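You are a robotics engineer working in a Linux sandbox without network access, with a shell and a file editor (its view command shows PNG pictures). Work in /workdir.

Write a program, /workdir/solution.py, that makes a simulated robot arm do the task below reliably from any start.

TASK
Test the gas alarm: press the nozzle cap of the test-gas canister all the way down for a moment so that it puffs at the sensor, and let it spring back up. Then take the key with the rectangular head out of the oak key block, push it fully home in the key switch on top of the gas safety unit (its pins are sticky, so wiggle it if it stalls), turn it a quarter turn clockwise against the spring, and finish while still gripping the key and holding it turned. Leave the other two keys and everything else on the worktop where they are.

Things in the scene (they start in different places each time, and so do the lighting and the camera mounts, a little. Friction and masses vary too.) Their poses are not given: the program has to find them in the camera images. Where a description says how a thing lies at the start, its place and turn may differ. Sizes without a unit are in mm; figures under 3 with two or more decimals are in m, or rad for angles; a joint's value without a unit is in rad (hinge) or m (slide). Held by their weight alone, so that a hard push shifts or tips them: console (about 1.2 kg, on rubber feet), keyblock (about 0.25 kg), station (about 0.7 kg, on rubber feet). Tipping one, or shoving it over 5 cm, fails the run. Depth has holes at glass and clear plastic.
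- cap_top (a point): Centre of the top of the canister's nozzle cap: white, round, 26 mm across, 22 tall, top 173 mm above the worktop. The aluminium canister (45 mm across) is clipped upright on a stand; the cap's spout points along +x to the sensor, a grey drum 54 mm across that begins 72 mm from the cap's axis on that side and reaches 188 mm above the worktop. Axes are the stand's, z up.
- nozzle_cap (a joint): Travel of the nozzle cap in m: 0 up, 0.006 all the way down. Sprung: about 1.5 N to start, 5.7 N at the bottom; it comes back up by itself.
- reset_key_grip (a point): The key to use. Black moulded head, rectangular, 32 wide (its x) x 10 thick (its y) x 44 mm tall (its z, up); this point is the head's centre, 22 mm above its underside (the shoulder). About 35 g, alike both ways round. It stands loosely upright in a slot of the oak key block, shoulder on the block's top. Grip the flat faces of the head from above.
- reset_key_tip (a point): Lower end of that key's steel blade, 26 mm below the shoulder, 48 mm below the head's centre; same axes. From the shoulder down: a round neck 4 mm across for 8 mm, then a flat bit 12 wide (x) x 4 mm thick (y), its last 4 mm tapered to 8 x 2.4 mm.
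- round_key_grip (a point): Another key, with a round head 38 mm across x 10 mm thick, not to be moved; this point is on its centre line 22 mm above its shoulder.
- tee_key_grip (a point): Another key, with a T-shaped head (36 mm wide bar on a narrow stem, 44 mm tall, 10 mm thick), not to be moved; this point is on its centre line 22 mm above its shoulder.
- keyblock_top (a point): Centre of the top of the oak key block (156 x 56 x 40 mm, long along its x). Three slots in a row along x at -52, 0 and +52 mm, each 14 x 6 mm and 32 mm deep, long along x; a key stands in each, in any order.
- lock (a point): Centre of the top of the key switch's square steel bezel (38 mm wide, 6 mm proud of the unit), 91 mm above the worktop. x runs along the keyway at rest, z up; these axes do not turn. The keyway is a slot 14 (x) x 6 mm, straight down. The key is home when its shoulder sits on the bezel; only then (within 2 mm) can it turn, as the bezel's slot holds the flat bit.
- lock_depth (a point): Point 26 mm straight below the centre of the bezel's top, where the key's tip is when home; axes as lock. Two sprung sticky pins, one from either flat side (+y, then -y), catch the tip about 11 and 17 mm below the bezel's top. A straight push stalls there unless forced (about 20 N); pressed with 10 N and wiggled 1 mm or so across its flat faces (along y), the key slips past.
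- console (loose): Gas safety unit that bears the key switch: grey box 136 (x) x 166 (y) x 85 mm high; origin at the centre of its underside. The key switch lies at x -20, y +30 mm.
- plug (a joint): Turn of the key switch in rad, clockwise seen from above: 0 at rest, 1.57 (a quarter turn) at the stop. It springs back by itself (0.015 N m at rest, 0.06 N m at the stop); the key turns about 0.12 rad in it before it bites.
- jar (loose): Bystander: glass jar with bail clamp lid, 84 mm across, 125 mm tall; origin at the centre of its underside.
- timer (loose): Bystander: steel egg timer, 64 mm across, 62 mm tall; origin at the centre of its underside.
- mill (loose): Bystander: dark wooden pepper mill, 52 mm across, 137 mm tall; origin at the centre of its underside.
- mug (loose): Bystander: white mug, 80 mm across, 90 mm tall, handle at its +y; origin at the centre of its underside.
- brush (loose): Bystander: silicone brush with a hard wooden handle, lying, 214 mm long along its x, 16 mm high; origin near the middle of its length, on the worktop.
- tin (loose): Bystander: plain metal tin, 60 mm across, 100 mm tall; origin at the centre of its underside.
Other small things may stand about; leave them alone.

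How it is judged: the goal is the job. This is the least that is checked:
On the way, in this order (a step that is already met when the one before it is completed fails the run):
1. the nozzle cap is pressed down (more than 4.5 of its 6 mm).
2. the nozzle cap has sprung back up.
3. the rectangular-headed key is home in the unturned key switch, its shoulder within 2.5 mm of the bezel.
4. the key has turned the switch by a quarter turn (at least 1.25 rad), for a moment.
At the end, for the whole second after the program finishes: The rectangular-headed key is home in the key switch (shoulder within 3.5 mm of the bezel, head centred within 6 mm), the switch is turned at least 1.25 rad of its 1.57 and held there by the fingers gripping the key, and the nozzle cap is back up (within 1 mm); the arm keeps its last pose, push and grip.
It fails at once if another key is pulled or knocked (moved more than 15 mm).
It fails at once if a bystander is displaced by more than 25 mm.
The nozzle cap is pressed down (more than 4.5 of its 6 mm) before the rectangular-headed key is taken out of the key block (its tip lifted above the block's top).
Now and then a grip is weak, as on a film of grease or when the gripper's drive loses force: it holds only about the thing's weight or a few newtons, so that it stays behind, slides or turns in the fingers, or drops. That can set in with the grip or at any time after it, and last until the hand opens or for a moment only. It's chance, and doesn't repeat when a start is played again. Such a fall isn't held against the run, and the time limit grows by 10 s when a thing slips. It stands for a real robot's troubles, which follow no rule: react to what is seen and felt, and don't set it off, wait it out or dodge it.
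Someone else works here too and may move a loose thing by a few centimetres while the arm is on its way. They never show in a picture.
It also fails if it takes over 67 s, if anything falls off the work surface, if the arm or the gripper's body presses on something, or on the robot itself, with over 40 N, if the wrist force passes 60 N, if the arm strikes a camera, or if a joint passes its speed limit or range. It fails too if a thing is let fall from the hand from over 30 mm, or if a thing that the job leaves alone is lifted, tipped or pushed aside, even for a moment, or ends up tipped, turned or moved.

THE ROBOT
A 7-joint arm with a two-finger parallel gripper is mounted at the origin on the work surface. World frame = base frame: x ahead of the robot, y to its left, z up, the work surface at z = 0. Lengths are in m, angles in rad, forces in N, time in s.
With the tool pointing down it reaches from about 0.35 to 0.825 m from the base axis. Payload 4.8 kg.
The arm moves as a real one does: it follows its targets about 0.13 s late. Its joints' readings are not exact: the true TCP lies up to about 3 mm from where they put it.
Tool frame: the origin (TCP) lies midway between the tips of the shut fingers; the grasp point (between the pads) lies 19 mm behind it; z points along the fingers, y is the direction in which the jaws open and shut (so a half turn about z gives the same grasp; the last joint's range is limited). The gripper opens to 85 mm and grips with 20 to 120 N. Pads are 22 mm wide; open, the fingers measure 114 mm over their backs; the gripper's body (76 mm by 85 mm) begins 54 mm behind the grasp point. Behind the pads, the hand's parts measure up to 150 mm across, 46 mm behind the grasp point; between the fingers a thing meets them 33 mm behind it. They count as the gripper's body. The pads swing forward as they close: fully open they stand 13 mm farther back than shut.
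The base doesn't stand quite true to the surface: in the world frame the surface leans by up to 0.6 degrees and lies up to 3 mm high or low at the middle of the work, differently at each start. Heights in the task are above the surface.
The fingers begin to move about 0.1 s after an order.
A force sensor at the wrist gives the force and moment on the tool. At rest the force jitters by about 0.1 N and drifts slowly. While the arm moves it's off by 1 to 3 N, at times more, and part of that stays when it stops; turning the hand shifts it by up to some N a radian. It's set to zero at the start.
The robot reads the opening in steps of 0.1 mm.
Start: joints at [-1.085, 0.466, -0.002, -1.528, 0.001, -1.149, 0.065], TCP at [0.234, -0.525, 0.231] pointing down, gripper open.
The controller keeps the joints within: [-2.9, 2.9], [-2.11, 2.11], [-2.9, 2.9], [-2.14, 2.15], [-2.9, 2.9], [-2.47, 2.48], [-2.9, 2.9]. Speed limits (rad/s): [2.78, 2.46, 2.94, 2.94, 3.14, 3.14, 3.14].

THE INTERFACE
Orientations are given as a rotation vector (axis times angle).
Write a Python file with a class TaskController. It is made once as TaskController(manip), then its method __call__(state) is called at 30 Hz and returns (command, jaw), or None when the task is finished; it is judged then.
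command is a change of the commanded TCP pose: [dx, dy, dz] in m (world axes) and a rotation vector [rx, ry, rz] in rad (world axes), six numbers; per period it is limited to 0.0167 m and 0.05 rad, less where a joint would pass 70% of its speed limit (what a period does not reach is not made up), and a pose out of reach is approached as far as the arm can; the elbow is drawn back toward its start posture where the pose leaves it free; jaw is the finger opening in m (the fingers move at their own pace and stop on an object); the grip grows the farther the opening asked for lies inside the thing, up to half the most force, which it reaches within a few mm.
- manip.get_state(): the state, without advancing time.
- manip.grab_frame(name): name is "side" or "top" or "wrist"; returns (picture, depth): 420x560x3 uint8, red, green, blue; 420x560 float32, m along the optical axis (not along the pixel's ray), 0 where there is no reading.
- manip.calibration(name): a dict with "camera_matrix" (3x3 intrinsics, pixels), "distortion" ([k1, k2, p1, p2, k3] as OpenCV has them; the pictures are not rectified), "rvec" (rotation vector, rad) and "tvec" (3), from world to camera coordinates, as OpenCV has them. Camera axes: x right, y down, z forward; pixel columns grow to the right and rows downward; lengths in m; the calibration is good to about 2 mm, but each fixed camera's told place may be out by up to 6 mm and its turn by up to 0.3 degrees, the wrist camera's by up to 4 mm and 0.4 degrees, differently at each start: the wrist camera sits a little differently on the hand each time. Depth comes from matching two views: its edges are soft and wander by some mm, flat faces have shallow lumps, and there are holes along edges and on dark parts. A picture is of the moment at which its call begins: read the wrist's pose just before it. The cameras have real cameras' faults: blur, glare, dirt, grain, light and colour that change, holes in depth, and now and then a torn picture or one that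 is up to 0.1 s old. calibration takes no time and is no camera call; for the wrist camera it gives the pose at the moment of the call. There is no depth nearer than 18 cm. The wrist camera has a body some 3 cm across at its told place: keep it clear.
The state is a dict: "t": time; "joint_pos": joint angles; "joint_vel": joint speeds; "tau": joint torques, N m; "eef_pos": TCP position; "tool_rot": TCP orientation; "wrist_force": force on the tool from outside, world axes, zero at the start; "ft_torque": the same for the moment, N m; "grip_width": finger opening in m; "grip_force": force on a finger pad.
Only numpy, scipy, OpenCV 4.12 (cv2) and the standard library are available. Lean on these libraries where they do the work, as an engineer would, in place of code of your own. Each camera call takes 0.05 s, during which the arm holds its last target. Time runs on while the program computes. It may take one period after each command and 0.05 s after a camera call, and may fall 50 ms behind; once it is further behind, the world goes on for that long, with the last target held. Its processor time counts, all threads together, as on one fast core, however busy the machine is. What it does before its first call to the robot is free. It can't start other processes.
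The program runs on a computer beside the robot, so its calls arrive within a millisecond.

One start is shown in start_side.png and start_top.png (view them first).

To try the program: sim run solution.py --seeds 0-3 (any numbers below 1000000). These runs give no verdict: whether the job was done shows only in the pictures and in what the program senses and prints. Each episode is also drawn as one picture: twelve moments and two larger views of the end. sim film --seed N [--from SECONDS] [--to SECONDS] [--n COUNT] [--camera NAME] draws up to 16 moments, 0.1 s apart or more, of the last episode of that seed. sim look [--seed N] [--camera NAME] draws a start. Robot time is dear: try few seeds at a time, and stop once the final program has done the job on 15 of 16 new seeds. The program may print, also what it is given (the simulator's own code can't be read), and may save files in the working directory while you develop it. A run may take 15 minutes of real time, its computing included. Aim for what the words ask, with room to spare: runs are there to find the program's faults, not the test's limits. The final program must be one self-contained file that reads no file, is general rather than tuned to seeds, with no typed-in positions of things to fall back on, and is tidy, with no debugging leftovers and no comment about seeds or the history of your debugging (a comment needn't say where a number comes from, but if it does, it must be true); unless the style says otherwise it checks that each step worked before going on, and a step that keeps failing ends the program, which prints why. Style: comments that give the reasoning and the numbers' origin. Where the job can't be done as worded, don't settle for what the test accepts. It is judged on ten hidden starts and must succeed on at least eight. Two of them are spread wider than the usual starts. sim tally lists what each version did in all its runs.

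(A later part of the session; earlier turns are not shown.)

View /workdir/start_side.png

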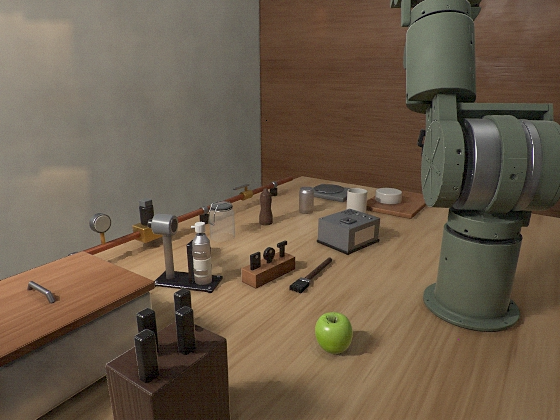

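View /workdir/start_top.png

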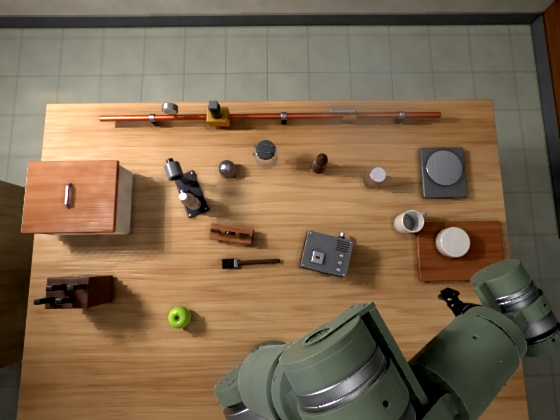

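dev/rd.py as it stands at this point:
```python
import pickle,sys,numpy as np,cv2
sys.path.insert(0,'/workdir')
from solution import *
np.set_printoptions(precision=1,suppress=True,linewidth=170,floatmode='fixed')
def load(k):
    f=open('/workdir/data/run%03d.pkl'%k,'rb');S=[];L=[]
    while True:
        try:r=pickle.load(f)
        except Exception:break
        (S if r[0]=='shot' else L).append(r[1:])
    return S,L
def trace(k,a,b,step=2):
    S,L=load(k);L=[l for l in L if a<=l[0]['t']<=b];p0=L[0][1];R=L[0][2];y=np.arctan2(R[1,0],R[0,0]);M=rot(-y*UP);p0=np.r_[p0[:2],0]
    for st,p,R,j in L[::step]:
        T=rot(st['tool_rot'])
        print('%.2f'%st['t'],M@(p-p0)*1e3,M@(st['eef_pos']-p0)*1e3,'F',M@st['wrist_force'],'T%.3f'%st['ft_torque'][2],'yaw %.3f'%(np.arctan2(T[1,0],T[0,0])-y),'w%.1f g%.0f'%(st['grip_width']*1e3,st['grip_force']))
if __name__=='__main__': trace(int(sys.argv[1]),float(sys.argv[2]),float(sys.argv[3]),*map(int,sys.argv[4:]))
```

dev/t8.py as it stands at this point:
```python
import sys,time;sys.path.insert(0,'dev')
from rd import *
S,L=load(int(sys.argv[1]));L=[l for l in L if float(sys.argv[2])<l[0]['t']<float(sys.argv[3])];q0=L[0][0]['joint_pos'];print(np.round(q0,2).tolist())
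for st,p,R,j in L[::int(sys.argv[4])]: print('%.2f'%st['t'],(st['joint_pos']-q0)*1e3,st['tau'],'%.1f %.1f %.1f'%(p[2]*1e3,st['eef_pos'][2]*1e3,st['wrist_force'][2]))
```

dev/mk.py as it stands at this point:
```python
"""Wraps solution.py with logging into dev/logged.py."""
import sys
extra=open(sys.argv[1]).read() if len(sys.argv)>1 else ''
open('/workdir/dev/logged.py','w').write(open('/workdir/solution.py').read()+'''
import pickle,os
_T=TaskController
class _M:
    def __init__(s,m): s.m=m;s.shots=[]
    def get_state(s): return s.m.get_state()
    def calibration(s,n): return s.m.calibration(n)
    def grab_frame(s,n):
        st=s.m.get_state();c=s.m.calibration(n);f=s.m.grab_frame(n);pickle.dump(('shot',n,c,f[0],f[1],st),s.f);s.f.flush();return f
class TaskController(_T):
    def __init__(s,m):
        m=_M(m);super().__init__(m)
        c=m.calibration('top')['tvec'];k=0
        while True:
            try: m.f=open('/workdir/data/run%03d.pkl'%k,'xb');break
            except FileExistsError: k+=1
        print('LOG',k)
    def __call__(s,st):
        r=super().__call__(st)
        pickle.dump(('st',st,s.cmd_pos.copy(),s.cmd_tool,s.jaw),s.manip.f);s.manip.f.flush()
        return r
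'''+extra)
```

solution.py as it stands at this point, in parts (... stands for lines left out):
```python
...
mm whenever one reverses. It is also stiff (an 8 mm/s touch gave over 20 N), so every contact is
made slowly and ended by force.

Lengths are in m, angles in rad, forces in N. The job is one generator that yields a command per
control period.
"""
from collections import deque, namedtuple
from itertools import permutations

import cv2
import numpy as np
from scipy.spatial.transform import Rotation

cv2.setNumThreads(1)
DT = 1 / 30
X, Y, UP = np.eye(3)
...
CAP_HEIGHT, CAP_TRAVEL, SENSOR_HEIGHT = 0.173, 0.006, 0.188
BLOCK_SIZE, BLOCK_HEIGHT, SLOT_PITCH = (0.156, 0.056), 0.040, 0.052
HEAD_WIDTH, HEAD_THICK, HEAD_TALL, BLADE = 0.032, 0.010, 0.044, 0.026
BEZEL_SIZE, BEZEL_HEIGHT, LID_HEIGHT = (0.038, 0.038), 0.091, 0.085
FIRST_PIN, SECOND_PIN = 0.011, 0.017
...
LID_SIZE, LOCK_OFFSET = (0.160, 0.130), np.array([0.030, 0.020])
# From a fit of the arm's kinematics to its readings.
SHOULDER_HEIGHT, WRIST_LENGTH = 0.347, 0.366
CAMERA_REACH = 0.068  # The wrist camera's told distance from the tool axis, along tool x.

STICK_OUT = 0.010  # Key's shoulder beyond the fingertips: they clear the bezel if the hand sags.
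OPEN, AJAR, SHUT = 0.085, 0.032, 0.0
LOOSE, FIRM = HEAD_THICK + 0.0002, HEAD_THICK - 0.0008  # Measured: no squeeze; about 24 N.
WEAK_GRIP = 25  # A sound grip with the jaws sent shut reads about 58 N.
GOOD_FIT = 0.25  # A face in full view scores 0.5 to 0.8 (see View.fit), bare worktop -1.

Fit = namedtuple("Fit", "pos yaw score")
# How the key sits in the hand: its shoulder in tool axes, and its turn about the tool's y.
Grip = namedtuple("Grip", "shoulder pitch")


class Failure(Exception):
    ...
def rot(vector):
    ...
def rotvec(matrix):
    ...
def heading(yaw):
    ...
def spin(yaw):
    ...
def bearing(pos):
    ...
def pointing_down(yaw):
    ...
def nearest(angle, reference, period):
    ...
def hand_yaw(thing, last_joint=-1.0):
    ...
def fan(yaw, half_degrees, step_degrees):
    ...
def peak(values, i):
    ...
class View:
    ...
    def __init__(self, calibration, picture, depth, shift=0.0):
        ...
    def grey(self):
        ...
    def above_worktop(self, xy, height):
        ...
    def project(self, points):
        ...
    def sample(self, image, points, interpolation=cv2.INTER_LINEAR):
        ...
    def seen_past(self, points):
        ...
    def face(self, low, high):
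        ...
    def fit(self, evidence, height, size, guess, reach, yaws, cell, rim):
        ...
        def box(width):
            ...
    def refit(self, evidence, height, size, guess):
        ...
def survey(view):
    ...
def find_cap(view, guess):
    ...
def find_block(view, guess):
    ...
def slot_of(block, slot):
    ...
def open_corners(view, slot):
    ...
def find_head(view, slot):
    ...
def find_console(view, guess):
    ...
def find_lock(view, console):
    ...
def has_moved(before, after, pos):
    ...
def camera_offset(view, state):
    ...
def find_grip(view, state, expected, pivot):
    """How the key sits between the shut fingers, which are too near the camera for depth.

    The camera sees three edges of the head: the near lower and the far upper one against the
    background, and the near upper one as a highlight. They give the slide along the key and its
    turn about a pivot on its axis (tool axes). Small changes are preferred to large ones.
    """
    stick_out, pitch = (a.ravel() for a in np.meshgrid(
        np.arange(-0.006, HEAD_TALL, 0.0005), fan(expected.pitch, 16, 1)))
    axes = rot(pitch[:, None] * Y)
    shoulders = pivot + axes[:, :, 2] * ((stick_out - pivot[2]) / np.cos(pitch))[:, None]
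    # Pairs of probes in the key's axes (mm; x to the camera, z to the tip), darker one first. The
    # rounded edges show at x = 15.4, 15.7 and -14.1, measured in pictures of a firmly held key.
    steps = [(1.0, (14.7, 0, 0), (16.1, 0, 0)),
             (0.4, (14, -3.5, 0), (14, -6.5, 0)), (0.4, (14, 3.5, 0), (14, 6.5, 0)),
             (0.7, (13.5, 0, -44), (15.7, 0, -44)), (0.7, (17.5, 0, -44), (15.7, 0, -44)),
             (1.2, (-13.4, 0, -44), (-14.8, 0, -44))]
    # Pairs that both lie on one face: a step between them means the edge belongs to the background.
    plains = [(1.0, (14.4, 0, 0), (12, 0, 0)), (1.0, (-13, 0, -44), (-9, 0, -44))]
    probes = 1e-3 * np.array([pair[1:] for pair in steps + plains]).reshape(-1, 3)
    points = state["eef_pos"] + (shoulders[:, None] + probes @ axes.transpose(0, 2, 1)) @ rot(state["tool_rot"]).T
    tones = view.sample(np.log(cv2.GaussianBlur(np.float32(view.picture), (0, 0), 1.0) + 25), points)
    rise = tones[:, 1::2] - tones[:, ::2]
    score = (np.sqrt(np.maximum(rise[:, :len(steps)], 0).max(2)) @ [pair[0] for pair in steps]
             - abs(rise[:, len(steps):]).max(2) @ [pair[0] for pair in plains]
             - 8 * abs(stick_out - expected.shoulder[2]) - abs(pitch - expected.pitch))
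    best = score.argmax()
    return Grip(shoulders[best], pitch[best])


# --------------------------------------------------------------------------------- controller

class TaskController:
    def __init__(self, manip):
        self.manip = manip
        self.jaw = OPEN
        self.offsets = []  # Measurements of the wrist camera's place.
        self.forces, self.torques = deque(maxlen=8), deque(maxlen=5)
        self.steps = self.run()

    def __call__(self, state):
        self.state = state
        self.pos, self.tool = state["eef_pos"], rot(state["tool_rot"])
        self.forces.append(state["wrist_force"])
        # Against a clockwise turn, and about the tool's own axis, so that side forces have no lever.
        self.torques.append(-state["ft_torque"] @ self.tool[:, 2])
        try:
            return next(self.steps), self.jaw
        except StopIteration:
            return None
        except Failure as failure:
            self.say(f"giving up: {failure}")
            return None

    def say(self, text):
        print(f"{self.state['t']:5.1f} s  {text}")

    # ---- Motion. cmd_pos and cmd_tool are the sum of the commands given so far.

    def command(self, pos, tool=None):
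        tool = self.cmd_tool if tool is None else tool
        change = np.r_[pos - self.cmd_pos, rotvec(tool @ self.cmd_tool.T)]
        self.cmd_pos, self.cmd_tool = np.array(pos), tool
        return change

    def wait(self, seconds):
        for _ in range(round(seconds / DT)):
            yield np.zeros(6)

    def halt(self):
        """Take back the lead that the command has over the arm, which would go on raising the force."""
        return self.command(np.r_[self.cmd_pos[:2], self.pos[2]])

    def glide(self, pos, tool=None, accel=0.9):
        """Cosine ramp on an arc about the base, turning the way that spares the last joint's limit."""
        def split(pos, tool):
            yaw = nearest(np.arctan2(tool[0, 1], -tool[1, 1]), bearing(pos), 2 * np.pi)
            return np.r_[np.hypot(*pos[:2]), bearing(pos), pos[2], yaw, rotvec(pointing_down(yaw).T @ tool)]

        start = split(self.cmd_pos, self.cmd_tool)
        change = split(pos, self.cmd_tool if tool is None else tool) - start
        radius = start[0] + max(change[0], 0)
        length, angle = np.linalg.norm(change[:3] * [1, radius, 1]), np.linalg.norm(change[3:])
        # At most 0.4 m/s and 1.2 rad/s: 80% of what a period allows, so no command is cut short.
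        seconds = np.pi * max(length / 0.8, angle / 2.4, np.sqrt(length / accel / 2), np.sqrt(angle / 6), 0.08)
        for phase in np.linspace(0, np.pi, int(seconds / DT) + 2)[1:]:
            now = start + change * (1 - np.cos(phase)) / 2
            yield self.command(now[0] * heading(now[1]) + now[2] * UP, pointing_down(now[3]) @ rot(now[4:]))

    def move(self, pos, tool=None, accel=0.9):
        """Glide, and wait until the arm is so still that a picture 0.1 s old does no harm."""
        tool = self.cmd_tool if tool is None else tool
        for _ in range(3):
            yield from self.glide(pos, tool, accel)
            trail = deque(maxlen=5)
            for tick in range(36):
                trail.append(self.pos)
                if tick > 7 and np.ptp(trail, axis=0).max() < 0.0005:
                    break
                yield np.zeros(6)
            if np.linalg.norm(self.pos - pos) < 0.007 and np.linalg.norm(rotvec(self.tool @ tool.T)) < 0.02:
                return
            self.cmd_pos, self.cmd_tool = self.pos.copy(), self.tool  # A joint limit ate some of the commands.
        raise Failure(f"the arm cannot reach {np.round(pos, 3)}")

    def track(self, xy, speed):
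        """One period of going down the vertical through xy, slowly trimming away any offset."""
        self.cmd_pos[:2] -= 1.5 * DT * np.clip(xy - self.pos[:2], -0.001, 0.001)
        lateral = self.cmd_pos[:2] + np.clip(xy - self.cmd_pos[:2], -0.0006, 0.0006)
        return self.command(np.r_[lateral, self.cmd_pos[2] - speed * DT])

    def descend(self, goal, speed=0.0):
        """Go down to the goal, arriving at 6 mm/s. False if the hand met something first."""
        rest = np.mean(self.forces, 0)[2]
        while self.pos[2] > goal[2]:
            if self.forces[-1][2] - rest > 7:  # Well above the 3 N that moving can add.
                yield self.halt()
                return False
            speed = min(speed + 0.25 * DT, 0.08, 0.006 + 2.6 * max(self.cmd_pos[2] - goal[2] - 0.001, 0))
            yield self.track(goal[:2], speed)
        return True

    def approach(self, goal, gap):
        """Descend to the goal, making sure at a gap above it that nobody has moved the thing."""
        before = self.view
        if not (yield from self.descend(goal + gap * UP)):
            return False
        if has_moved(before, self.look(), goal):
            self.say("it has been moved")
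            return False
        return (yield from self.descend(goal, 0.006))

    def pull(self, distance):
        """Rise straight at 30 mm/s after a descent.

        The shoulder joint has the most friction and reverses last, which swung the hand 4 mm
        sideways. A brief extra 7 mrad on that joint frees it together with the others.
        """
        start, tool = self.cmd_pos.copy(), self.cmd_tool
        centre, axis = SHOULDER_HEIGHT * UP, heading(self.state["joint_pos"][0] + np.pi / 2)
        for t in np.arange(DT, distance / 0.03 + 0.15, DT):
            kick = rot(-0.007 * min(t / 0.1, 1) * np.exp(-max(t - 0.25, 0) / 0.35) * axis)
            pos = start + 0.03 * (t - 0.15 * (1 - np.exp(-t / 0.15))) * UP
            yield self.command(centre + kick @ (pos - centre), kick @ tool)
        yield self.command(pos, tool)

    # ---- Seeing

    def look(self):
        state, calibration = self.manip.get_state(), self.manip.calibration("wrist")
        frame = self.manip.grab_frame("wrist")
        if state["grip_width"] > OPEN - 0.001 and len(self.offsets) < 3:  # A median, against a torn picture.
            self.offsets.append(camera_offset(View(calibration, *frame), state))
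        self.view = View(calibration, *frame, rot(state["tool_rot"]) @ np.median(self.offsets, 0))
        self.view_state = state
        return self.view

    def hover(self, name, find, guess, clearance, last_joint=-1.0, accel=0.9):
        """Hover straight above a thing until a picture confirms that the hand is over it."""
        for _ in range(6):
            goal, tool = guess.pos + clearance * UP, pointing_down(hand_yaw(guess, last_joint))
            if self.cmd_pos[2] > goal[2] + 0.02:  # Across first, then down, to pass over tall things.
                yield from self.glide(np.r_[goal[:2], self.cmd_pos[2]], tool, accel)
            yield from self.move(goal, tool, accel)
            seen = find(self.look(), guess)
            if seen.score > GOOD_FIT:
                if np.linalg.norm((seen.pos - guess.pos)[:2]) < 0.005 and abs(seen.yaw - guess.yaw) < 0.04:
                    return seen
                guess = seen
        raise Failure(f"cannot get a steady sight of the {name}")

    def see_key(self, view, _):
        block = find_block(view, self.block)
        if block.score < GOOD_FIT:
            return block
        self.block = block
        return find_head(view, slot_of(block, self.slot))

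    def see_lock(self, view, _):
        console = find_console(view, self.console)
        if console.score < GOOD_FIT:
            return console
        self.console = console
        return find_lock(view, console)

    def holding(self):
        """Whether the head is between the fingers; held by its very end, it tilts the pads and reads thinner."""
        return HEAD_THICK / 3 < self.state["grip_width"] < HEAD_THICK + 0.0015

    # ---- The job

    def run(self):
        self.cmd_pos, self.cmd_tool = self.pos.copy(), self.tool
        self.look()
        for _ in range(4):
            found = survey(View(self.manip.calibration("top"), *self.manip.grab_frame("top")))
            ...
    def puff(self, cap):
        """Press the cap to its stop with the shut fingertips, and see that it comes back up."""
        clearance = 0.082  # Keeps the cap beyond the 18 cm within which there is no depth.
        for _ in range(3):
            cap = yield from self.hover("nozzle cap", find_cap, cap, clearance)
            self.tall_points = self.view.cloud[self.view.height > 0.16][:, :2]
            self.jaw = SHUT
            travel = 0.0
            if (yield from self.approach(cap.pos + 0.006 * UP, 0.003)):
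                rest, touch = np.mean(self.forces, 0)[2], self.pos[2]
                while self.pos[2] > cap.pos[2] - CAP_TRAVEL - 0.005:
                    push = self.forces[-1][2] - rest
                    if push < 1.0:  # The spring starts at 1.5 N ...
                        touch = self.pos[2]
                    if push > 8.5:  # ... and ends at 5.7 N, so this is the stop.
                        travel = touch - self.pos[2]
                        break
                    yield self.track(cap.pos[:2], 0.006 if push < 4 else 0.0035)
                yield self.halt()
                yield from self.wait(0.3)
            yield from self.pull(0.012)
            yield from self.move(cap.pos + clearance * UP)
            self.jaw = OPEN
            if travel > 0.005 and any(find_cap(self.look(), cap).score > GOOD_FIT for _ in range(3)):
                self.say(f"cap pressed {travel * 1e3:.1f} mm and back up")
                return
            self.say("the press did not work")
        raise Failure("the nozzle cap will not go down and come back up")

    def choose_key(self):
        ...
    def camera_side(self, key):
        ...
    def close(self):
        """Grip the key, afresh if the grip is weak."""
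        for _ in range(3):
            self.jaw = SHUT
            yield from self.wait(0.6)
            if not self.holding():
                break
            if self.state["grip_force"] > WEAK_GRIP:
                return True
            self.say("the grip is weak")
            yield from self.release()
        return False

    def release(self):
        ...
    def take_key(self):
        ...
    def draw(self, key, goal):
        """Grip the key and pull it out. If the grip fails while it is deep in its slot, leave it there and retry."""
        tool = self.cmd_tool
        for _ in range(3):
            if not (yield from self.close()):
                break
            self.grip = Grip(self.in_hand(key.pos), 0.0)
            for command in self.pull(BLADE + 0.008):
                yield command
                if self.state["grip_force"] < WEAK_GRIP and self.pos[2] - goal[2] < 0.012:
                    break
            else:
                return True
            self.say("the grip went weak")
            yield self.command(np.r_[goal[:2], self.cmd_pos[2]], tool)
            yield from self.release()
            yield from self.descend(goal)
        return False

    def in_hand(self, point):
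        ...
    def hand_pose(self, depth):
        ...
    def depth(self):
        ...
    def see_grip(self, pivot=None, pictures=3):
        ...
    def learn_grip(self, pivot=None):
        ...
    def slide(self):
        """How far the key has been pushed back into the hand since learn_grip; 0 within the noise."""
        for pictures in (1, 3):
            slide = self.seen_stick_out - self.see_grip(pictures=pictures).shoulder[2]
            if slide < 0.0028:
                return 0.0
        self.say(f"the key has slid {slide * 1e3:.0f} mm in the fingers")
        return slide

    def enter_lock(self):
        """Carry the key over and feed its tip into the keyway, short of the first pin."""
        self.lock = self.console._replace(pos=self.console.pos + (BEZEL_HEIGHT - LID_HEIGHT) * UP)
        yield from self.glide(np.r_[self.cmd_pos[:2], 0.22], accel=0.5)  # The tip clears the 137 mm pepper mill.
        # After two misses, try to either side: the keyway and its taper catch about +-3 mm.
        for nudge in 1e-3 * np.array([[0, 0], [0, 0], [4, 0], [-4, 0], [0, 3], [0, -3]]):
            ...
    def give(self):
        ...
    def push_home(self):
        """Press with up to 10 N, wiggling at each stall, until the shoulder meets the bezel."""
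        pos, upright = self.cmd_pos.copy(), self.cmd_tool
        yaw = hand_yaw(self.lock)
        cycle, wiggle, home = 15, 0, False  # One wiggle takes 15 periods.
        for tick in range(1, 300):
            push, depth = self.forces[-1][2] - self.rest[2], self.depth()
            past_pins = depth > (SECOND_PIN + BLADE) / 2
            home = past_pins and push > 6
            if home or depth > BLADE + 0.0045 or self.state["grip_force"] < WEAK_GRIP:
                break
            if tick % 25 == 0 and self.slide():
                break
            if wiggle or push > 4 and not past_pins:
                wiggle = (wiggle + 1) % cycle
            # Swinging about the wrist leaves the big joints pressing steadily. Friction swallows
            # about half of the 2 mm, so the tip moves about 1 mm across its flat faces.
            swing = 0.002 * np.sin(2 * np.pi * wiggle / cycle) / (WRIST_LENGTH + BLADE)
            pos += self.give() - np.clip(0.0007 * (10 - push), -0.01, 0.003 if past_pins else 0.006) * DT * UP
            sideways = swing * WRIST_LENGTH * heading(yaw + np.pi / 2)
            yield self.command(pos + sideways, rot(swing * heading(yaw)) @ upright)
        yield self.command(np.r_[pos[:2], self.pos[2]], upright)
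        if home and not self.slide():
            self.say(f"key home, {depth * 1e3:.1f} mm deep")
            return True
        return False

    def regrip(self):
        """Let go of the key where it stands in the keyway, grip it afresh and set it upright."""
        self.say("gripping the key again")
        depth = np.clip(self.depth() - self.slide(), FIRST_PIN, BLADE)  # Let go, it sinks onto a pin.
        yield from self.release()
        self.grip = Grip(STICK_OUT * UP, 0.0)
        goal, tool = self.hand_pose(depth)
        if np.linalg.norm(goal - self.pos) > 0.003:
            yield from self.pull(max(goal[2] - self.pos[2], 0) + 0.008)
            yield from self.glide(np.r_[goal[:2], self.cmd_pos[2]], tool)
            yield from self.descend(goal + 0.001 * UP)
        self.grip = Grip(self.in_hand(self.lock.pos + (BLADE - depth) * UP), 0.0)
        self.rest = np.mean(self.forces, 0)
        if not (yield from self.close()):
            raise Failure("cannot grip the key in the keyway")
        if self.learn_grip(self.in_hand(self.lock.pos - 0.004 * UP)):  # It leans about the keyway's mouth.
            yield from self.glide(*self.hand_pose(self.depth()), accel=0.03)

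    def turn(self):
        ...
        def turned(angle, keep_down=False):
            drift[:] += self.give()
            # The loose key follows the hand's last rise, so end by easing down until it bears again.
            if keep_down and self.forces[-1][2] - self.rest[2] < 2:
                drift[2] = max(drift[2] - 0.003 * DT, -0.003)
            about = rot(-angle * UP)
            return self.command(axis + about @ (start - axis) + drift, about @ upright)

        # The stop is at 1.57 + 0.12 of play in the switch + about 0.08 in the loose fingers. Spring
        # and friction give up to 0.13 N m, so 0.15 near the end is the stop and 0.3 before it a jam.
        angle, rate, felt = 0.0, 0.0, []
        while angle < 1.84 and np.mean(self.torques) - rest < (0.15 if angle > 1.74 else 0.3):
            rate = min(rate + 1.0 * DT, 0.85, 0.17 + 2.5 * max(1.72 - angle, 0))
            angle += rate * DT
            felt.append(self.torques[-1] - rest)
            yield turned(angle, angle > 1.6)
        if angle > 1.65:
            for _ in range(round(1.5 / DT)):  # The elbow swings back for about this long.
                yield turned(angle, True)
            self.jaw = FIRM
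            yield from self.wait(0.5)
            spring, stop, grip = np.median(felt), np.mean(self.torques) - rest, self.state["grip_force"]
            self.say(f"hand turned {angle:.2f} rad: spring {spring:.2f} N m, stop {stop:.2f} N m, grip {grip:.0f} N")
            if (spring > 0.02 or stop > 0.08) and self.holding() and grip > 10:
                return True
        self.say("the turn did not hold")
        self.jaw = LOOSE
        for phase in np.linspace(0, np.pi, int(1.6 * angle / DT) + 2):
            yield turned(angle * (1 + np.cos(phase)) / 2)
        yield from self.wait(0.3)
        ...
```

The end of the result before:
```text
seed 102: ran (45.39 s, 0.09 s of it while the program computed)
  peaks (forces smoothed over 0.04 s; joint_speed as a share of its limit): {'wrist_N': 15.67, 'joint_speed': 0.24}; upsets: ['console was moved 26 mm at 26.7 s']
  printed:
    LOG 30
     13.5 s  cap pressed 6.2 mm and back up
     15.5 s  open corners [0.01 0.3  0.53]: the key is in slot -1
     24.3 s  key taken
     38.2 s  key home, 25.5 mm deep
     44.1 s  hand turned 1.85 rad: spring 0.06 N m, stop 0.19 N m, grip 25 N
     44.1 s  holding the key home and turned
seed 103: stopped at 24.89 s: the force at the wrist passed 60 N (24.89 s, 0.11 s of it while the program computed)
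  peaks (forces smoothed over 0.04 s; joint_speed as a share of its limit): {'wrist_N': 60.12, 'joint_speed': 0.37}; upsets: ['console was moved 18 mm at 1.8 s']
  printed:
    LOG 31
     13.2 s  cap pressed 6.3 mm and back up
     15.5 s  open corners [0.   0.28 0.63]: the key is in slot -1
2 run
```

```bash
cd /workdir; python3 dev/rd.py 31 23.6 25 1; python3 dev/t8.py 31 23.9 25 2; python3 dev/rd.py 30 33.5 38.2 4 | cut -c1-6,28-
cat > dev/pk.py <<'E'
import sys;sys.path.insert(0,'dev')
from rd import *
for k in map(int,sys.argv[1:]):
    S,L=load(k);o=[]
    for i,(st,p,R,j) in enumerate(L[1:],1):
        if j==0 and L[i-1][3]==AJAR and st['t']>14:
            o.append('%.0fN dz%.1f'%(max(l[0]['wrist_force'][2] for l in L[i:i+30]),1e3*(min(l[0]['eef_pos'][2] for l in L[i:i+25])-st['eef_pos'][2])))
    print(k,*o,end=' | ')
E
python3 dev/pk.py 6 7 8 10 11 12 13 14 15 16 17 18 19 20 21 22 23 24 25 26 27 28 29 30 31
```

```text
23.62 [ 0.0  0.0 49.8] [-0.3  0.5 52.9] F [0.2 0.2 0.1] T0.005 yaw -0.000 w32.0 g0
23.66 [ 0.0  0.0 49.6] [-0.3  0.4 52.4] F [ 0.0 -0.3 -0.2] T0.000 yaw -0.000 w32.0 g0
23.69 [ 0.0  0.0 49.3] [-0.2  0.3 51.9] F [-0.1 -0.4 -0.3] T0.001 yaw -0.000 w32.0 g0
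23.73 [ 0.0  0.0 49.1] [-0.1  0.2 51.4] F [0.1 0.1 0.2] T0.005 yaw -0.000 w32.0 g0
23.76 [ 0.0  0.0 48.9] [-0.1  0.1 51.0] F [-0.4  0.1 -0.3] T-0.001 yaw -0.000 w32.0 g0
23.79 [ 0.0  0.0 48.7] [-0.0  0.0 50.6] F [-0.3 -0.1 -0.2] T-0.005 yaw -0.000 w32.0 g0
23.82 [ 0.0  0.0 48.5] [-0.0 -0.1 50.2] F [ 0.1 -0.3 -0.1] T-0.000 yaw -0.000 w32.0 g0
23.86 [ 0.0  0.0 48.3] [ 0.0 -0.1 49.9] F [ 0.1 -0.4  0.1] T-0.000 yaw -0.000 w32.0 g0
23.89 [ 0.0  0.0 48.1] [ 0.0 -0.1 49.6] F [ 0.0 -0.2 -0.3] T-0.010 yaw -0.000 w32.0 g0
23.93 [ 0.0  0.0 47.9] [ 0.0 -0.1 49.4] F [-0.1 -0.4 -0.0] T-0.000 yaw -0.000 w32.0 g0
23.96 [ 0.0  0.0 47.7] [ 0.0 -0.1 49.2] F [ 0.1 -0.2 -0.2] T-0.005 yaw -0.000 w32.0 g0
23.99 [ 0.0  0.0 47.5] [ 0.0 -0.1 49.1] F [ 0.1 -0.3 -0.2] T-0.000 yaw -0.000 w32.0 g0
24.02 [ 0.0  0.0 47.3] [-0.0 -0.0 48.9] F [ 0.0 -0.1 -0.0] T-0.003 yaw -0.000 w32.0 g0
24.06 [ 0.0  0.0 47.1] [-0.0  0.0 48.8] F [ 0.2 -0.3 -0.0] T-0.010 yaw -0.000 w32.0 g0
24.09 [ 0.0  0.0 46.9] [-0.0  0.0 48.6] F [ 0.1 -0.1 -0.0] T0.003 yaw -0.000 w32.0 g0
24.12 [ 0.0  0.0 46.7] [-0.0  0.1 48.5] F [ 0.2  0.0 -0.1] T-0.005 yaw -0.000 w32.0 g0
24.16 [ 0.0  0.0 46.5] [-0.0  0.1 48.3] F [0.1 0.0 0.1] T-0.008 yaw -0.000 w32.0 g0
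24.19 [ 0.0  0.0 46.3] [-0.0  0.1 48.1] F [-0.3 -0.2 -0.2] T-0.021 yaw -0.000 w32.0 g0
24.23 [ 0.0  0.0 46.3] [-0.0  0.1 47.9] F [-0.2 -0.0 -0.2] T0.004 yaw -0.000 w32.0 g0
24.26 [ 0.0  0.0 46.3] [-0.0  0.0 47.6] F [-0.1 -0.3 -0.4] T-0.000 yaw -0.000 w32.0 g0
24.29 [ 0.0  0.0 46.3] [-0.0  0.0 47.4] F [-0.1 -0.3 -0.4] T0.004 yaw -0.000 w32.0 g0
24.32 [ 0.0  0.0 46.3] [-0.0 -0.0 47.2] F [-0.2 -0.3 -0.3] T0.004 yaw -0.000 w32.0 g0
24.36 [ 0.0  0.0 46.3] [ 0.0 -0.1 47.0] F [ 0.1 -0.3 -0.3] T-0.004 yaw -0.000 w28.5 g0
24.39 [ 0.0  0.0 46.3] [ 0.0 -0.1 46.9] F [-0.1 -0.2 -0.2] T-0.002 yaw -0.000 w23.6 g0
24.43 [ 0.0  0.0 46.3] [ 0.1 -0.2 46.8] F [ 0.1 -0.2 -0.2] T-0.011 yaw -0.000 w18.7 g0
24.46 [ 0.0  0.0 46.3] [ 0.1 -0.2 46.7] F [ 0.3 -0.4 -0.2] T-0.001 yaw -0.000 w13.7 g0
24.49 [ 0.0  0.0 46.3] [ 0.1 -0.2 46.7] F [-0.3 -4.7 21.6] T-0.003 yaw -0.000 w9.3 g60
24.52 [ 0.0  0.0 46.3] [ 0.1 -0.1 46.7] F [-1.1 -3.6 20.0] T0.018 yaw 0.000 w9.3 g60
24.56 [ 0.0  0.0 46.3] [ 0.1 -0.1 46.7] F [-0.9 -6.0 23.1] T0.018 yaw 0.000 w9.3 g61
24.59 [ 0.0  0.0 46.3] [ 0.1 -0.1 46.6] F [-0.1 -7.9 27.3] T0.016 yaw 0.000 w9.3 g61
24.62 [ 0.0  0.0 46.3] [ 0.1 -0.0 46.6] F [ -0.2 -10.2  31.5] T0.021 yaw 0.000 w9.3 g62
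24.66 [ 0.0  0.0 46.3] [ 0.1 -0.0 46.6] F [ -0.1 -12.4  36.0] T0.023 yaw 0.000 w9.3 g63
24.69 [ 0.0  0.0 46.3] [ 0.1  0.0 46.6] F [  0.3 -14.5  40.4] T0.025 yaw 0.000 w9.3 g63
24.73 [ 0.0  0.0 46.3] [ 0.1  0.2 46.6] F [-0.7 -9.4 39.5] T0.021 yaw 0.000 w9.3 g63
24.76 [ 0.0  0.0 46.3] [ 0.1  0.2 46.6] F [ -1.5 -12.1  43.2] T0.022 yaw 0.000 w9.3 g64
24.79 [ 0.0  0.0 46.3] [ 0.1  0.2 46.5] F [  0.1 -14.2  47.9] T0.028 yaw 0.000 w9.3 g64
24.82 [-0.3  0.6 47.7] [ 0.1  0.3 46.5] F [  0.1 -16.5  52.5] T0.043 yaw 0.000 w9.3 g65
24.86 [-0.6  1.3 49.3] [ 0.1  0.3 46.5] F [  0.0 -18.6  56.6] T0.050 yaw 0.000 w9.3 g66
[0.5, 0.7, -0.09, -1.7, 0.08, -0.75, 1.89]
23.93 [0.0 0.0 0.0 0.0 0.0 0.0 0.0] [-21.2 -56.3   5.8  -2.1  -8.6   5.7   0.7] 47.9 49.4 -0.0
23.99 [-0.9  0.1  1.3 -0.6 -1.2  1.0  0.9] [-21.1 -54.6   5.8  -2.1  -8.4   5.7   0.8] 47.5 49.1 -0.2
24.06 [-1.8  0.2  2.6 -1.2 -2.3  1.9  1.8] [-21.3 -53.1   5.9  -2.3  -8.7   5.8   0.7] 47.1 48.8 -0.0
24.12 [-2.7  0.4  3.9 -1.7 -3.4  2.9  2.7] [-21.2 -52.3   5.9  -2.5  -8.6   5.7   0.7] 46.7 48.5 -0.1
24.19 [-3.6  0.6  5.2 -2.3 -4.4  3.8  3.5] [-21.2 -52.4   5.9  -2.3  -8.6   5.8   0.8] 46.3 48.1 -0.2
24.26 [-4.4  0.9  6.4 -2.9 -5.5  4.8  4.3] [-21.2 -53.2   5.9  -2.3  -8.6   5.7   0.8] 46.3 47.6 -0.4
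24.32 [-5.2  1.2  7.6 -3.5 -6.5  5.5  5.2] [-21.1 -56.3   5.8  -2.0  -8.6   5.7   0.7] 46.3 47.2 -0.3
24.39 [-6.0  1.4  8.7 -4.0 -7.5  5.9  6.0] [-21.0 -57.9   5.7  -2.0  -8.6   5.7   0.7] 46.3 46.9 -0.2
24.46 [-6.7  1.4  9.7 -4.4 -8.5  6.2  6.8] [-21.1 -61.3   5.9  -2.2  -8.5   5.8   0.7] 46.3 46.7 -0.2
24.52 [-7.4  1.3 10.7 -4.6 -9.6  6.2  7.5] [-21.7 -64.5   6.8  -3.8  -8.4   5.9   0.8] 46.3 46.7 20.0
24.59 [ -7.9   1.2  11.5  -4.6 -10.5   6.1   8.3] [-22.9 -67.0   7.4  -5.3  -8.5   6.1   0.8] 46.3 46.6 27.3
24.66 [ -8.5   1.2  12.3  -4.6 -11.4   6.0   9.0] [-23.5 -69.5   8.2  -6.8  -8.6   6.2   0.7] 46.3 46.6 36.0
24.73 [ -9.1   1.2  13.1  -4.6 -12.4   6.1   9.8] [-23.3 -71.8   8.8  -8.2  -8.2   6.5   0.8] 46.3 46.6 39.5
24.79 [ -9.6   1.1  14.0  -4.6 -13.4   6.0  10.5] [-23.9 -74.1   8.8  -9.6  -8.3   6.7   0.8] 46.3 46.5 47.9
24.86 [-10.2   1.1  14.8  -4.6 -14.2   5.9  11.2] [-24.2 -79.3   9.4 -10.8  -8.3   6.9   0.7] 49.3 46.5 56.6
33.52  -0.4   0.1 117.4] F [ 0.3  0.0 -0.3] T-0.003 yaw 0.000 w9.3 g58
33.66  -0.3   0.1 116.7] F [-0.0 -0.1 -0.4] T0.011 yaw 0.000 w9.3 g58
33.79  -0.3   0.1 116.0] F [-0.2  0.2 -0.5] T-0.007 yaw 0.000 w9.3 g58
33.92  -0.3   0.1 115.4] F [ 0.0  0.1 -0.5] T0.006 yaw 0.000 w9.3 g58
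34.06  -0.3   0.1 114.7] F [-0.3 -0.1 -0.6] T-0.000 yaw 0.000 w9.3 g58
34.24  -0.3   0.2 113.8] F [-0.1  0.0 -0.4] T0.005 yaw 0.000 w9.3 g58
34.38  -0.3   0.1 113.3] F [ 0.1 -0.3 -0.2] T0.006 yaw 0.000 w9.3 g58
34.51  -0.3   0.0 112.6] F [ 0.1 -0.6  0.7] T-0.004 yaw 0.000 w9.3 g58
34.64  -0.4  -0.2 111.8] F [-0.1 -1.5  2.4] T-0.004 yaw 0.000 w9.3 g59
34.77  -0.5  -0.5 111.1] F [-0.0 -4.3  2.8] T-0.019 yaw 0.001 w9.3 g59
34.91  -0.4  -0.6 110.5] F [-0.1 -4.8  2.4] T-0.012 yaw 0.001 w9.3 g59
35.09  -0.3  -0.2 109.5] F [ 0.0 -5.2  1.1] T-0.023 yaw -0.000 w9.3 g59
35.23  -0.3  -0.2 108.9] F [ 0.1 -5.0  1.1] T-0.014 yaw 0.000 w9.3 g59
35.36  -0.3  -0.3 108.2] F [-0.4 -5.1  1.3] T-0.003 yaw 0.000 w9.3 g59
35.49  -0.3  -0.4 107.4] F [-0.1 -5.2  1.3] T-0.013 yaw 0.000 w9.3 g59
35.62  -0.3  -0.5 106.6] F [-0.3 -5.1  1.8] T-0.013 yaw 0.000 w9.3 g59
35.76  -0.3  -0.4 105.8] F [ 0.0 -4.4  3.0] T-0.005 yaw 0.000 w9.3 g59
35.94  -0.1   0.2 104.8] F [-0.2 -1.9  2.5] T-0.004 yaw -0.001 w9.3 g59
36.08   0.0   0.4 104.3] F [-0.3 -5.4  3.7] T-0.025 yaw -0.001 w9.3 g59
36.21  -0.2   0.0 104.0] F [0.5 1.6 1.4] T0.007 yaw -0.001 w9.3 g59
36.34  -0.5  -0.3 103.1] F [-0.3  3.7  1.9] T-0.004 yaw -0.001 w9.3 g59
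36.48  -0.3  -0.1 102.3] F [-0.1  1.5  1.6] T-0.001 yaw -0.001 w9.3 g59
36.61  -0.4  -0.1 101.6] F [-0.1  2.3  1.2] T0.016 yaw -0.001 w9.3 g59
36.74 .5  -0.3 101.1] F [0.1 3.9 1.4] T0.021 yaw -0.001 w9.3 g59
36.92 .6  -0.4 100.3] F [0.0 3.4 0.8] T0.019 yaw -0.000 w9.3 g59
37.06 5 -0.2 99.8] F [0.2 2.0 0.5] T-0.002 yaw -0.000 w9.3 g59
37.19 6 -0.3 99.5] F [0.0 2.8 0.3] T0.015 yaw -0.000 w9.3 g59
37.33 6 -0.3 99.2] F [0.9 3.6 0.4] T0.006 yaw 0.000 w9.3 g59
37.46 7 -0.4 98.8] F [1.7 4.3 0.5] T0.009 yaw 0.000 w9.3 g59
37.59 6 -0.2 98.2] F [0.6 2.2 0.6] T0.012 yaw 0.000 w9.3 g59
37.77 3 -0.3 97.7] F [-0.1  3.2  0.1] T0.008 yaw 0.001 w9.3 g59
37.91 3 -0.4 97.5] F [0.5 3.6 0.3] T0.013 yaw 0.001 w9.3 g59
38.04 4 -0.5 97.1] F [0.1 4.7 0.6] T0.005 yaw 0.001 w9.3 g59
38.17 5 -0.5 96.9] F [ 1.0  5.9 10.7] T0.010 yaw 0.001 w9.3 g60
6 20N dz-1.0 | 7 16N dz-1.1 | 8 20N dz-1.0 | 10 16N dz-1.0 | 11 19N dz-1.1 | 12 15N dz-1.0 14N dz-1.0 | 13 14N dz-1.1 15N dz-1.0 | 14 17N dz-1.0 9N dz-1.1 | 15 17N dz-1.1 | 16 15N dz-1.0 | 17 18N dz-1.1 | 18 17N dz-1.1 | 19 19N dz-1.1 | 20 17N dz-1.2 0N dz-1.6 | 21 17N dz-1.1 21N dz-0.4 12N dz-0.8 | 22 17N dz-1.1 12N dz-1.1 | 23 18N dz-1.2 16N dz-0.5 | 24 16N dz-1.1 15N dz-1.1 | 25 15N dz-1.1 | 26 18N dz-1.1 2N dz-0.0 | 27 14N dz-1.0 16N dz-0.0 9N dz-1.6 | 28 16N dz-1.1 15N dz-1.5 | 29 15N dz-1.1 2N dz-1.2 | 30 20N dz-1.1 | 31 57N dz-1.4 |
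```

```bash
cd /workdir; python3 - <<'E'
s=open('solution.py').read()
def rep(a,b):
    global s
    assert a in s,a
    s=s.replace(a,b)
rep('''LOOSE, FIRM = HEAD_THICK + 0.0002, HEAD_THICK - 0.0008  # Measured: no squeeze; about 24 N.
WEAK_GRIP = 25  # A sound grip with the jaws sent shut reads about 58 N.
''','''# Openings asked for on the key's head. Measured grips: none, 14 N and 24 N; SHUT gives 58 N.
LOOSE, GENTLE, FIRM = HEAD_THICK + 0.0002, HEAD_THICK - 0.0004, HEAD_THICK - 0.0008
''')
rep('''        self.jaw = OPEN
        self.offsets''','''        self.jaw = OPEN
        self.jaws = deque(maxlen=9)  # The orders of the last 0.3 s, which the fingers need to follow one.
        self.offsets''')
rep('''        self.forces.append(state["wrist_force"])
''','''        self.jaws.append(self.jaw)
        self.forces.append(state["wrist_force"])
''')
rep('''    # ---- The job
''','''    def grip_is_weak(self):
        """Whether the grip is under half of what the opening asked for should give."""
        return self.state["grip_force"] < {SHUT: 28, FIRM: 12}.get(max(self.jaws), 7)

    # ---- The job
''')
rep('''        """Grip the key, afresh if the grip is weak."""
        for _ in range(3):
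            self.jaw = SHUT
            yield from self.wait(0.6)
            if not self.holding():
                break
            if self.state["grip_force"] > WEAK_GRIP:
''','''        """Grip the standing key, afresh if the grip is weak.

        The grip is gentle: the arm may still be creeping down, and the pads must then slide on
        the head. A tight grip lets that creep build up to 60 N within half a second.
        """
        for _ in range(3):
            self.jaw = GENTLE
            yield from self.wait(0.6)
            if not self.holding():
                break
            if not self.grip_is_weak():
''')
rep('''            self.grip = Grip(self.in_hand(key.pos), 0.0)
            for command in self.pull(BLADE + 0.008):
                yield command
                if self.state["grip_force"] < WEAK_GRIP and self.pos[2] - goal[2] < 0.012:
                    break
''','''            lowest = np.inf
            for command in self.pull(BLADE + 0.008):
                if self.pos[2] < lowest:  # The key leaves the block as the hand begins to rise.
                    lowest, self.grip = self.pos[2], Grip(self.in_hand(key.pos), 0.0)
                yield command
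                if self.pos[2] - lowest > 0.001:
                    self.jaw = SHUT
                if self.grip_is_weak() and self.pos[2] - lowest < 0.015:
                    break
''')
rep('''                yield from self.wait(0.3)
            yield from self.pull(0.012)''','''                for _ in range(9):  # Puff for 0.3 s, unless the force against the stop keeps growing.
                    if self.forces[-1][2] - rest < 18:
                        yield np.zeros(6)
            yield from self.pull(0.012)''')
rep('''        """How far the key has been pushed back into the hand since learn_grip; 0 within the noise."""
        for pictures in (1, 3):
            slide = self.seen_stick_out - self.see_grip(pictures=pictures).shoulder[2]
            if slide < 0.0028:
                return 0.0
        self.say(f"the key has slid {slide * 1e3:.0f} mm in the fingers")
        return slide
''','''        """How far the key has been pushed back into the hand since learn_grip; 0 within the noise.

        A key that has slid the other way can be pushed on as it is, so only its seat is corrected.
        """
        for pictures in (1, 3):
            slide = self.seen_stick_out - self.see_grip(pictures=pictures).shoulder[2]
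            if -0.0037 < slide < 0.0028:
                return 0.0
        self.say(f"the key has slid {abs(slide) * 1e3:.0f} mm {'into' if slide > 0 else 'out of'} the hand")
        if slide < 0:
            self.seen_stick_out -= slide
            self.grip = self.grip._replace(shoulder=self.grip.shoulder - slide * rot(self.grip.pitch * Y)[:, 2])
        return max(slide, 0.0)
''')
rep('''        for tick in range(1, 300):
            push, depth = self.forces[-1][2] - self.rest[2], self.depth()
''','''        trail = deque([-np.inf], maxlen=90)
        self.jaw = SHUT
        for tick in count(1):
            push, depth = self.forces[-1][2] - self.rest[2], self.depth()
            trail.append(depth)
            stuck = depth < trail[0] + 0.001  # Under 1 mm gained in 3 s.
''')
rep('''            if home or depth > BLADE + 0.0045 or self.state["grip_force"] < WEAK_GRIP:''','''            if home or stuck or depth > BLADE + 0.0045 or self.grip_is_weak():''')
rep("import permutations","import count, permutations")
rep("and self.holding() and grip > 10:","and self.holding() and not self.grip_is_weak():")
rep("self.depth() - self.slide(), FIRST_PIN","-self.slide() + self.depth(), FIRST_PIN")
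rep("depth = np.clip(-self.slide() + self.depth(), FIRST_PIN","slide = self.slide()\n        depth = np.clip(self.depth() - slide, FIRST_PIN")
open('solution.py','w').write(s)
E
grep -n "count\b" solution.py; python3 dev/mk.py; sim run dev/logged.py --seeds 103 | grep -v drawn; python3 dev/rd.py 32 24 26 2
```

```text
13:from itertools import count, permutations
162:        things in front count nothing. Around the face, whatever is not lower counts against it.
218:    for label, area in enumerate(np.bincount(labels)):
749:        for tick in count(1):
seed 103: ran (64.22 s, 0.12 s of it while the program computed)
  peaks (forces smoothed over 0.04 s; joint_speed as a share of its limit): {'wrist_N': 37.95, 'joint_speed': 0.47}; upsets: ['console was moved 18 mm at 1.8 s']
  printed:
    LOG 32
     13.2 s  cap pressed 6.3 mm and back up
     15.5 s  open corners [0.   0.3  0.59]: the key is in slot -1
     27.1 s  key taken
     44.6 s  key home, 25.4 mm deep
     50.5 s  hand turned 1.85 rad: spring 0.07 N m, stop 0.08 N m, grip 1 N
     50.5 s  the turn did not hold
     53.8 s  gripping the key again
     57.0 s  key home, 27.0 mm deep
     62.9 s  hand turned 1.85 rad: spring 0.05 N m, stop 0.16 N m, grip 25 N
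     62.9 s  holding the key home and turned
1 run
24.00 [ 0.0  0.0 47.9] [ 0.0 -0.1 49.4] F [ 0.2 -0.4 -0.2] T0.001 yaw -0.000 w32.0 g0
24.07 [ 0.0  0.0 47.5] [ 0.0 -0.1 49.1] F [ 0.1 -0.1 -0.1] T-0.003 yaw -0.000 w32.0 g0
24.13 [ 0.0  0.0 47.1] [-0.0  0.0 48.8] F [ 0.2  0.3 -0.2] T-0.017 yaw -0.000 w32.0 g0
24.20 [ 0.0  0.0 46.7] [-0.0  0.1 48.4] F [-0.2 -0.0 -0.1] T-0.003 yaw -0.000 w32.0 g0
24.27 [ 0.0  0.0 46.3] [-0.1  0.1 48.1] F [-0.1 -0.3 -0.3] T-0.003 yaw -0.000 w32.0 g0
24.33 [ 0.0  0.0 46.3] [-0.0  0.0 47.6] F [ 0.1 -0.2 -0.3] T0.008 yaw -0.000 w32.0 g0
24.40 [ 0.0  0.0 46.3] [-0.0 -0.0 47.2] F [ 0.2 -0.2 -0.3] T-0.004 yaw -0.000 w32.0 g0
24.47 [ 0.0  0.0 46.3] [ 0.0 -0.1 46.9] F [ 0.3 -0.4 -0.2] T-0.007 yaw -0.000 w23.6 g0
24.53 [ 0.0  0.0 46.3] [ 0.1 -0.2 46.7] F [ 0.0 -0.1 -0.2] T0.001 yaw -0.000 w13.7 g0
24.60 [ 0.0  0.0 46.3] [ 0.1 -0.2 46.6] F [-0.3 -1.0  7.1] T0.013 yaw -0.000 w9.9 g12
24.67 [ 0.0  0.0 46.3] [ 0.1 -0.2 46.5] F [-0.4 -5.0 18.4] T0.001 yaw 0.000 w9.9 g14
24.73 [ 0.0  0.0 46.3] [ 0.1 -0.1 46.5] F [-0.9 -7.9 28.8] T0.019 yaw 0.000 w9.9 g15
24.80 [ 0.0  0.0 46.3] [ 0.1 -0.1 46.4] F [-1.0 -9.3 36.2] T0.008 yaw 0.000 w9.9 g16
24.87 [ 0.0  0.0 46.3] [ 0.1 -0.1 46.4] F [-0.6 -9.3 34.2] T0.017 yaw 0.000 w9.9 g16
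24.93 [-0.6  1.3 49.3] [ 0.2 -0.1 46.2] F [-1.6 -7.2 36.1] T0.009 yaw 0.000 w9.9 g17
25.00 [-0.9  1.9 51.5] [ 0.2 -0.1 46.1] F [-1.4 -7.7 38.7] T0.012 yaw 0.000 w9.9 g17
25.07 [-0.9  1.9 52.9] [ 0.1 -0.1 46.3] F [ 0.4 -0.3  1.8] T0.013 yaw 0.000 w9.9 g12
25.13 [-0.8  1.8 54.3] [ 0.0 -0.1 47.0] F [ 0.1 -0.2 -0.5] T0.004 yaw -0.000 w9.9 g12
25.20 [-0.7  1.5 55.4] [-0.2  0.5 48.3] F [-0.3 -0.7 -0.6] T0.003 yaw -0.000 w9.9 g12
25.27 [-0.6  1.2 56.6] [-0.6  1.6 50.4] F [-0.0 -0.3  0.0] T-0.004 yaw -0.000 w9.9 g12
25.33 [-0.5  1.0 58.1] [-0.5  1.4 52.8] F [-0.1  0.2  0.1] T-0.001 yaw -0.000 w9.3 g60
25.40 [-0.4  0.8 59.7] [-0.4  1.0 55.2] F [-0.2 -0.1 -0.1] T-0.016 yaw -0.000 w9.3 g60
25.47 [-0.3  0.7 61.3] [-0.2  0.7 57.5] F [ 0.4 -0.5  0.0] T0.026 yaw -0.000 w9.3 g60
25.53 [-0.3  0.5 63.0] [-0.1  0.2 59.3] F [0.1 0.6 0.3] T-0.003 yaw -0.000 w9.3 g60
25.60 [-0.2  0.5 64.8] [ 0.2 -0.4 61.0] F [0.1 1.0 0.2] T-0.018 yaw -0.000 w9.3 g60
25.67 [-0.2  0.4 66.6] [ 0.4 -1.0 62.4] F [ 0.3  0.7 -0.8] T-0.001 yaw -0.000 w9.3 g60
25.73 [-0.1  0.3 68.5] [ 0.7 -1.7 63.8] F [-0.0  0.3 -0.6] T0.004 yaw -0.000 w9.3 g60
25.80 [-0.1  0.2 70.4] [ 1.0 -2.3 65.3] F [0.1 0.9 0.0] T0.000 yaw -0.000 w9.3 g60
25.87 [-0.1  0.2 72.3] [ 1.2 -2.9 66.9] F [-0.0  0.6 -0.5] T0.008 yaw -0.000 w9.3 g60
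25.93 [-0.1  0.2 74.2] [ 1.2 -3.0 68.8] F [-0.2  0.1 -0.7] T-0.006 yaw -0.000 w9.3 g60
26.00 [-0.1  0.1 76.1] [ 0.8 -2.1 71.2] F [-0.9 -0.4 -0.3] T-0.000 yaw -0.000 w9.3 g60
```

```bash
cd /workdir; sed -i 's/none, 14 N and 24 N; SHUT/none, about 10 N and 24 N; SHUT/; s/HEAD_THICK - 0.0004, HEAD/HEAD_THICK - 0.0003, HEAD/; s/.get(max(self.jaws), 7)/.get(max(self.jaws), 5)/; s/# Openings asked for on the key.s head. Measured grips:/# Openings asked for on the key'"'"'s head, and their grips:/' solution.py; sed -n 1,55p solution.py; wc -l solution.py; sim run solution.py --seeds 200-207 | grep -v drawn
```

```text
"""Gas alarm test: puff the canister, fetch the rectangular key, seat it, turn it and hold it.

The top camera gives rough places. Each thing is then measured with the wrist camera from
straight above and approached in one steady descent, because the arm's joints have much static
friction: it tracks to some tenths of a mm while they keep sliding one way, but strays by a few
mm whenever one reverses. It is also stiff (an 8 mm/s touch gave over 20 N), so every contact is
made slowly and ended by force.

Lengths are in m, angles in rad, forces in N. The job is one generator that yields a command per
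control period.
"""
from collections import deque, namedtuple
from itertools import count, permutations

import cv2
import numpy as np
from scipy.spatial.transform import Rotation

cv2.setNumThreads(1)

DT = 1 / 30
X, Y, UP = np.eye(3)

# Sizes from the task description.
CAP_HEIGHT, CAP_TRAVEL, SENSOR_HEIGHT = 0.173, 0.006, 0.188
BLOCK_SIZE, BLOCK_HEIGHT, SLOT_PITCH = (0.156, 0.056), 0.040, 0.052
HEAD_WIDTH, HEAD_THICK, HEAD_TALL, BLADE = 0.032, 0.010, 0.044, 0.026
BEZEL_SIZE, BEZEL_HEIGHT, LID_HEIGHT = (0.038, 0.038), 0.091, 0.085
FIRST_PIN, SECOND_PIN = 0.011, 0.017
# Measured in wrist pictures: the console's lid is 6 mm smaller than its base, and the keyway runs
# along its long side. The lock's offset is the described one, in those axes (long side first).
LID_SIZE, LOCK_OFFSET = (0.160, 0.130), np.array([0.030, 0.020])
# From a fit of the arm's kinematics to its readings.
SHOULDER_HEIGHT, WRIST_LENGTH = 0.347, 0.366
CAMERA_REACH = 0.068  # The wrist camera's told distance from the tool axis, along tool x.

STICK_OUT = 0.010  # Key's shoulder beyond the fingertips: they clear the bezel if the hand sags.
OPEN, AJAR, SHUT = 0.085, 0.032, 0.0
# Openings asked for on the key's head, and their grips: none, about 10 N and 24 N; SHUT gives 58 N.
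LOOSE, GENTLE, FIRM = HEAD_THICK + 0.0002, HEAD_THICK - 0.0003, HEAD_THICK - 0.0008
GOOD_FIT = 0.25  # A face in full view scores 0.5 to 0.8 (see View.fit), bare worktop -1.

Fit = namedtuple("Fit", "pos yaw score")
# How the key sits in the hand: its shoulder in tool axes, and its turn about the tool's y.
Grip = namedtuple("Grip", "shoulder pitch")


class Failure(Exception):
    """A step kept failing, or the job cannot go on."""


# ---------------------------------------------------------------------------------- geometry

def rot(vector):
    return Rotation.from_rotvec(vector).as_matrix()
835 solution.py
seed 200: ran (43.36 s, 0.24 s of it while the program computed)
  peaks (forces smoothed over 0.04 s; joint_speed as a share of its limit): {'wrist_N': 14.73, 'joint_speed': 0.29}
  printed:
     12.6 s  cap pressed 6.2 mm and back up
     14.1 s  open corners [0.18 0.65 0.  ]: the key is in slot 1
     22.5 s  key taken
     36.1 s  key home, 25.7 mm deep
     42.1 s  hand turned 1.85 rad: spring 0.07 N m, stop 0.20 N m, grip 25 N
     42.1 s  holding the key home and turned
seed 201: ran (42.76 s, 0.16 s of it while the program computed)
  peaks (forces smoothed over 0.04 s; joint_speed as a share of its limit): {'wrist_N': 14.67, 'joint_speed': 0.24}
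  printed:
     11.5 s  cap pressed 6.2 mm and back up
     13.1 s  open corners [0.18 0.01 0.61]: the key is in slot 0
     21.5 s  key taken
     35.5 s  key home, 25.4 mm deep
     41.5 s  hand turned 1.85 rad: spring 0.06 N m, stop 0.19 N m, grip 25 N
     41.5 s  holding the key home and turned
seed 202: ran (44.13 s, 0.12 s of it while the program computed)
  peaks (forces smoothed over 0.04 s; joint_speed as a share of its limit): {'wrist_N': 17.81, 'joint_speed': 0.25}
  printed:
     12.4 s  cap pressed 6.3 mm and back up
     14.3 s  open corners [0.   0.66 0.27]: the key is in slot -1
     22.8 s  key taken
     36.9 s  key home, 25.7 mm deep
     42.8 s  hand turned 1.85 rad: spring 0.08 N m, stop 0.18 N m, grip 24 N
     42.8 s  holding the key home and turned
seed 203: ran (49.61 s, 0.16 s of it while the program computed)
  peaks (forces smoothed over 0.04 s; joint_speed as a share of its limit): {'wrist_N': 20.29, 'joint_speed': 0.24}; upsets: ['console was moved 23 mm at 28.7 s']
  printed:
     12.9 s  cap pressed 6.3 mm and back up
     15.5 s  open corners [0.68 0.23 0.  ]: the key is in slot 1
     24.0 s  key taken
     30.2 s  it has been moved
     42.4 s  key home, 25.4 mm deep
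     48.3 s  hand turned 1.85 rad: spring 0.07 N m, stop 0.20 N m, grip 25 N
     48.3 s  holding the key home and turned
seed 204: ran (42.37 s, 0.13 s of it while the program computed)
  peaks (forces smoothed over 0.04 s; joint_speed as a share of its limit): {'wrist_N': 13.32, 'joint_speed': 0.25}
  printed:
     11.2 s  cap pressed 6.3 mm and back up
     13.1 s  open corners [0.66 0.   0.43]: the key is in slot 0
     21.8 s  key taken
     35.1 s  key home, 25.8 mm deep
     41.1 s  hand turned 1.85 rad: spring 0.07 N m, stop 0.19 N m, grip 25 N
     41.1 s  holding the key home and turned
seed 205: ran (42.92 s, 0.12 s of it while the program computed)
  peaks (forces smoothed over 0.04 s; joint_speed as a share of its limit): {'wrist_N': 13.59, 'joint_speed': 0.25}; upsets: ['console was moved 21 mm at 16.8 s']
  printed:
     11.6 s  cap pressed 6.3 mm and back up
     13.8 s  open corners [0.   0.42 0.66]: the key is in slot -1
     22.5 s  key taken
     35.7 s  key home, 25.7 mm deep
     41.6 s  hand turned 1.85 rad: spring 0.07 N m, stop 0.18 N m, grip 25 N
     41.6 s  holding the key home and turned
seed 206: ran (48.59 s, 0.19 s of it while the program computed)
  peaks (forces smoothed over 0.04 s; joint_speed as a share of its limit): {'wrist_N': 17.44, 'joint_speed': 0.25}; upsets: ['console was moved 22 mm at 27.5 s']
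  printed:
     12.0 s  cap pressed 6.2 mm and back up
     13.8 s  open corners [0.2  0.66 0.  ]: the key is in slot 1
     22.3 s  key taken
     29.0 s  it has been moved
     41.4 s  key home, 25.6 mm deep
     47.3 s  hand turned 1.85 rad: spring 0.07 N m, stop 0.20 N m, grip 25 N
     47.3 s  holding the key home and turned
seed 207: ran (43.4 s, 0.15 s of it while the program computed)
  peaks (forces smoothed over 0.04 s; joint_speed as a share of its limit): {'wrist_N': 16.63, 'joint_speed': 0.26}; upsets: ['console was moved 16 mm at 1.9 s']
  printed:
     12.7 s  cap pressed 6.0 mm and back up
     14.2 s  open corners [0.28 0.   0.72]: the key is in slot 0
     22.5 s  key taken
     36.2 s  key home, 25.5 mm deep
     42.1 s  hand turned 1.85 rad: spring 0.08 N m, stop 0.23 N m, grip 25 N
     42.1 s  holding the key home and turned
8 run
```

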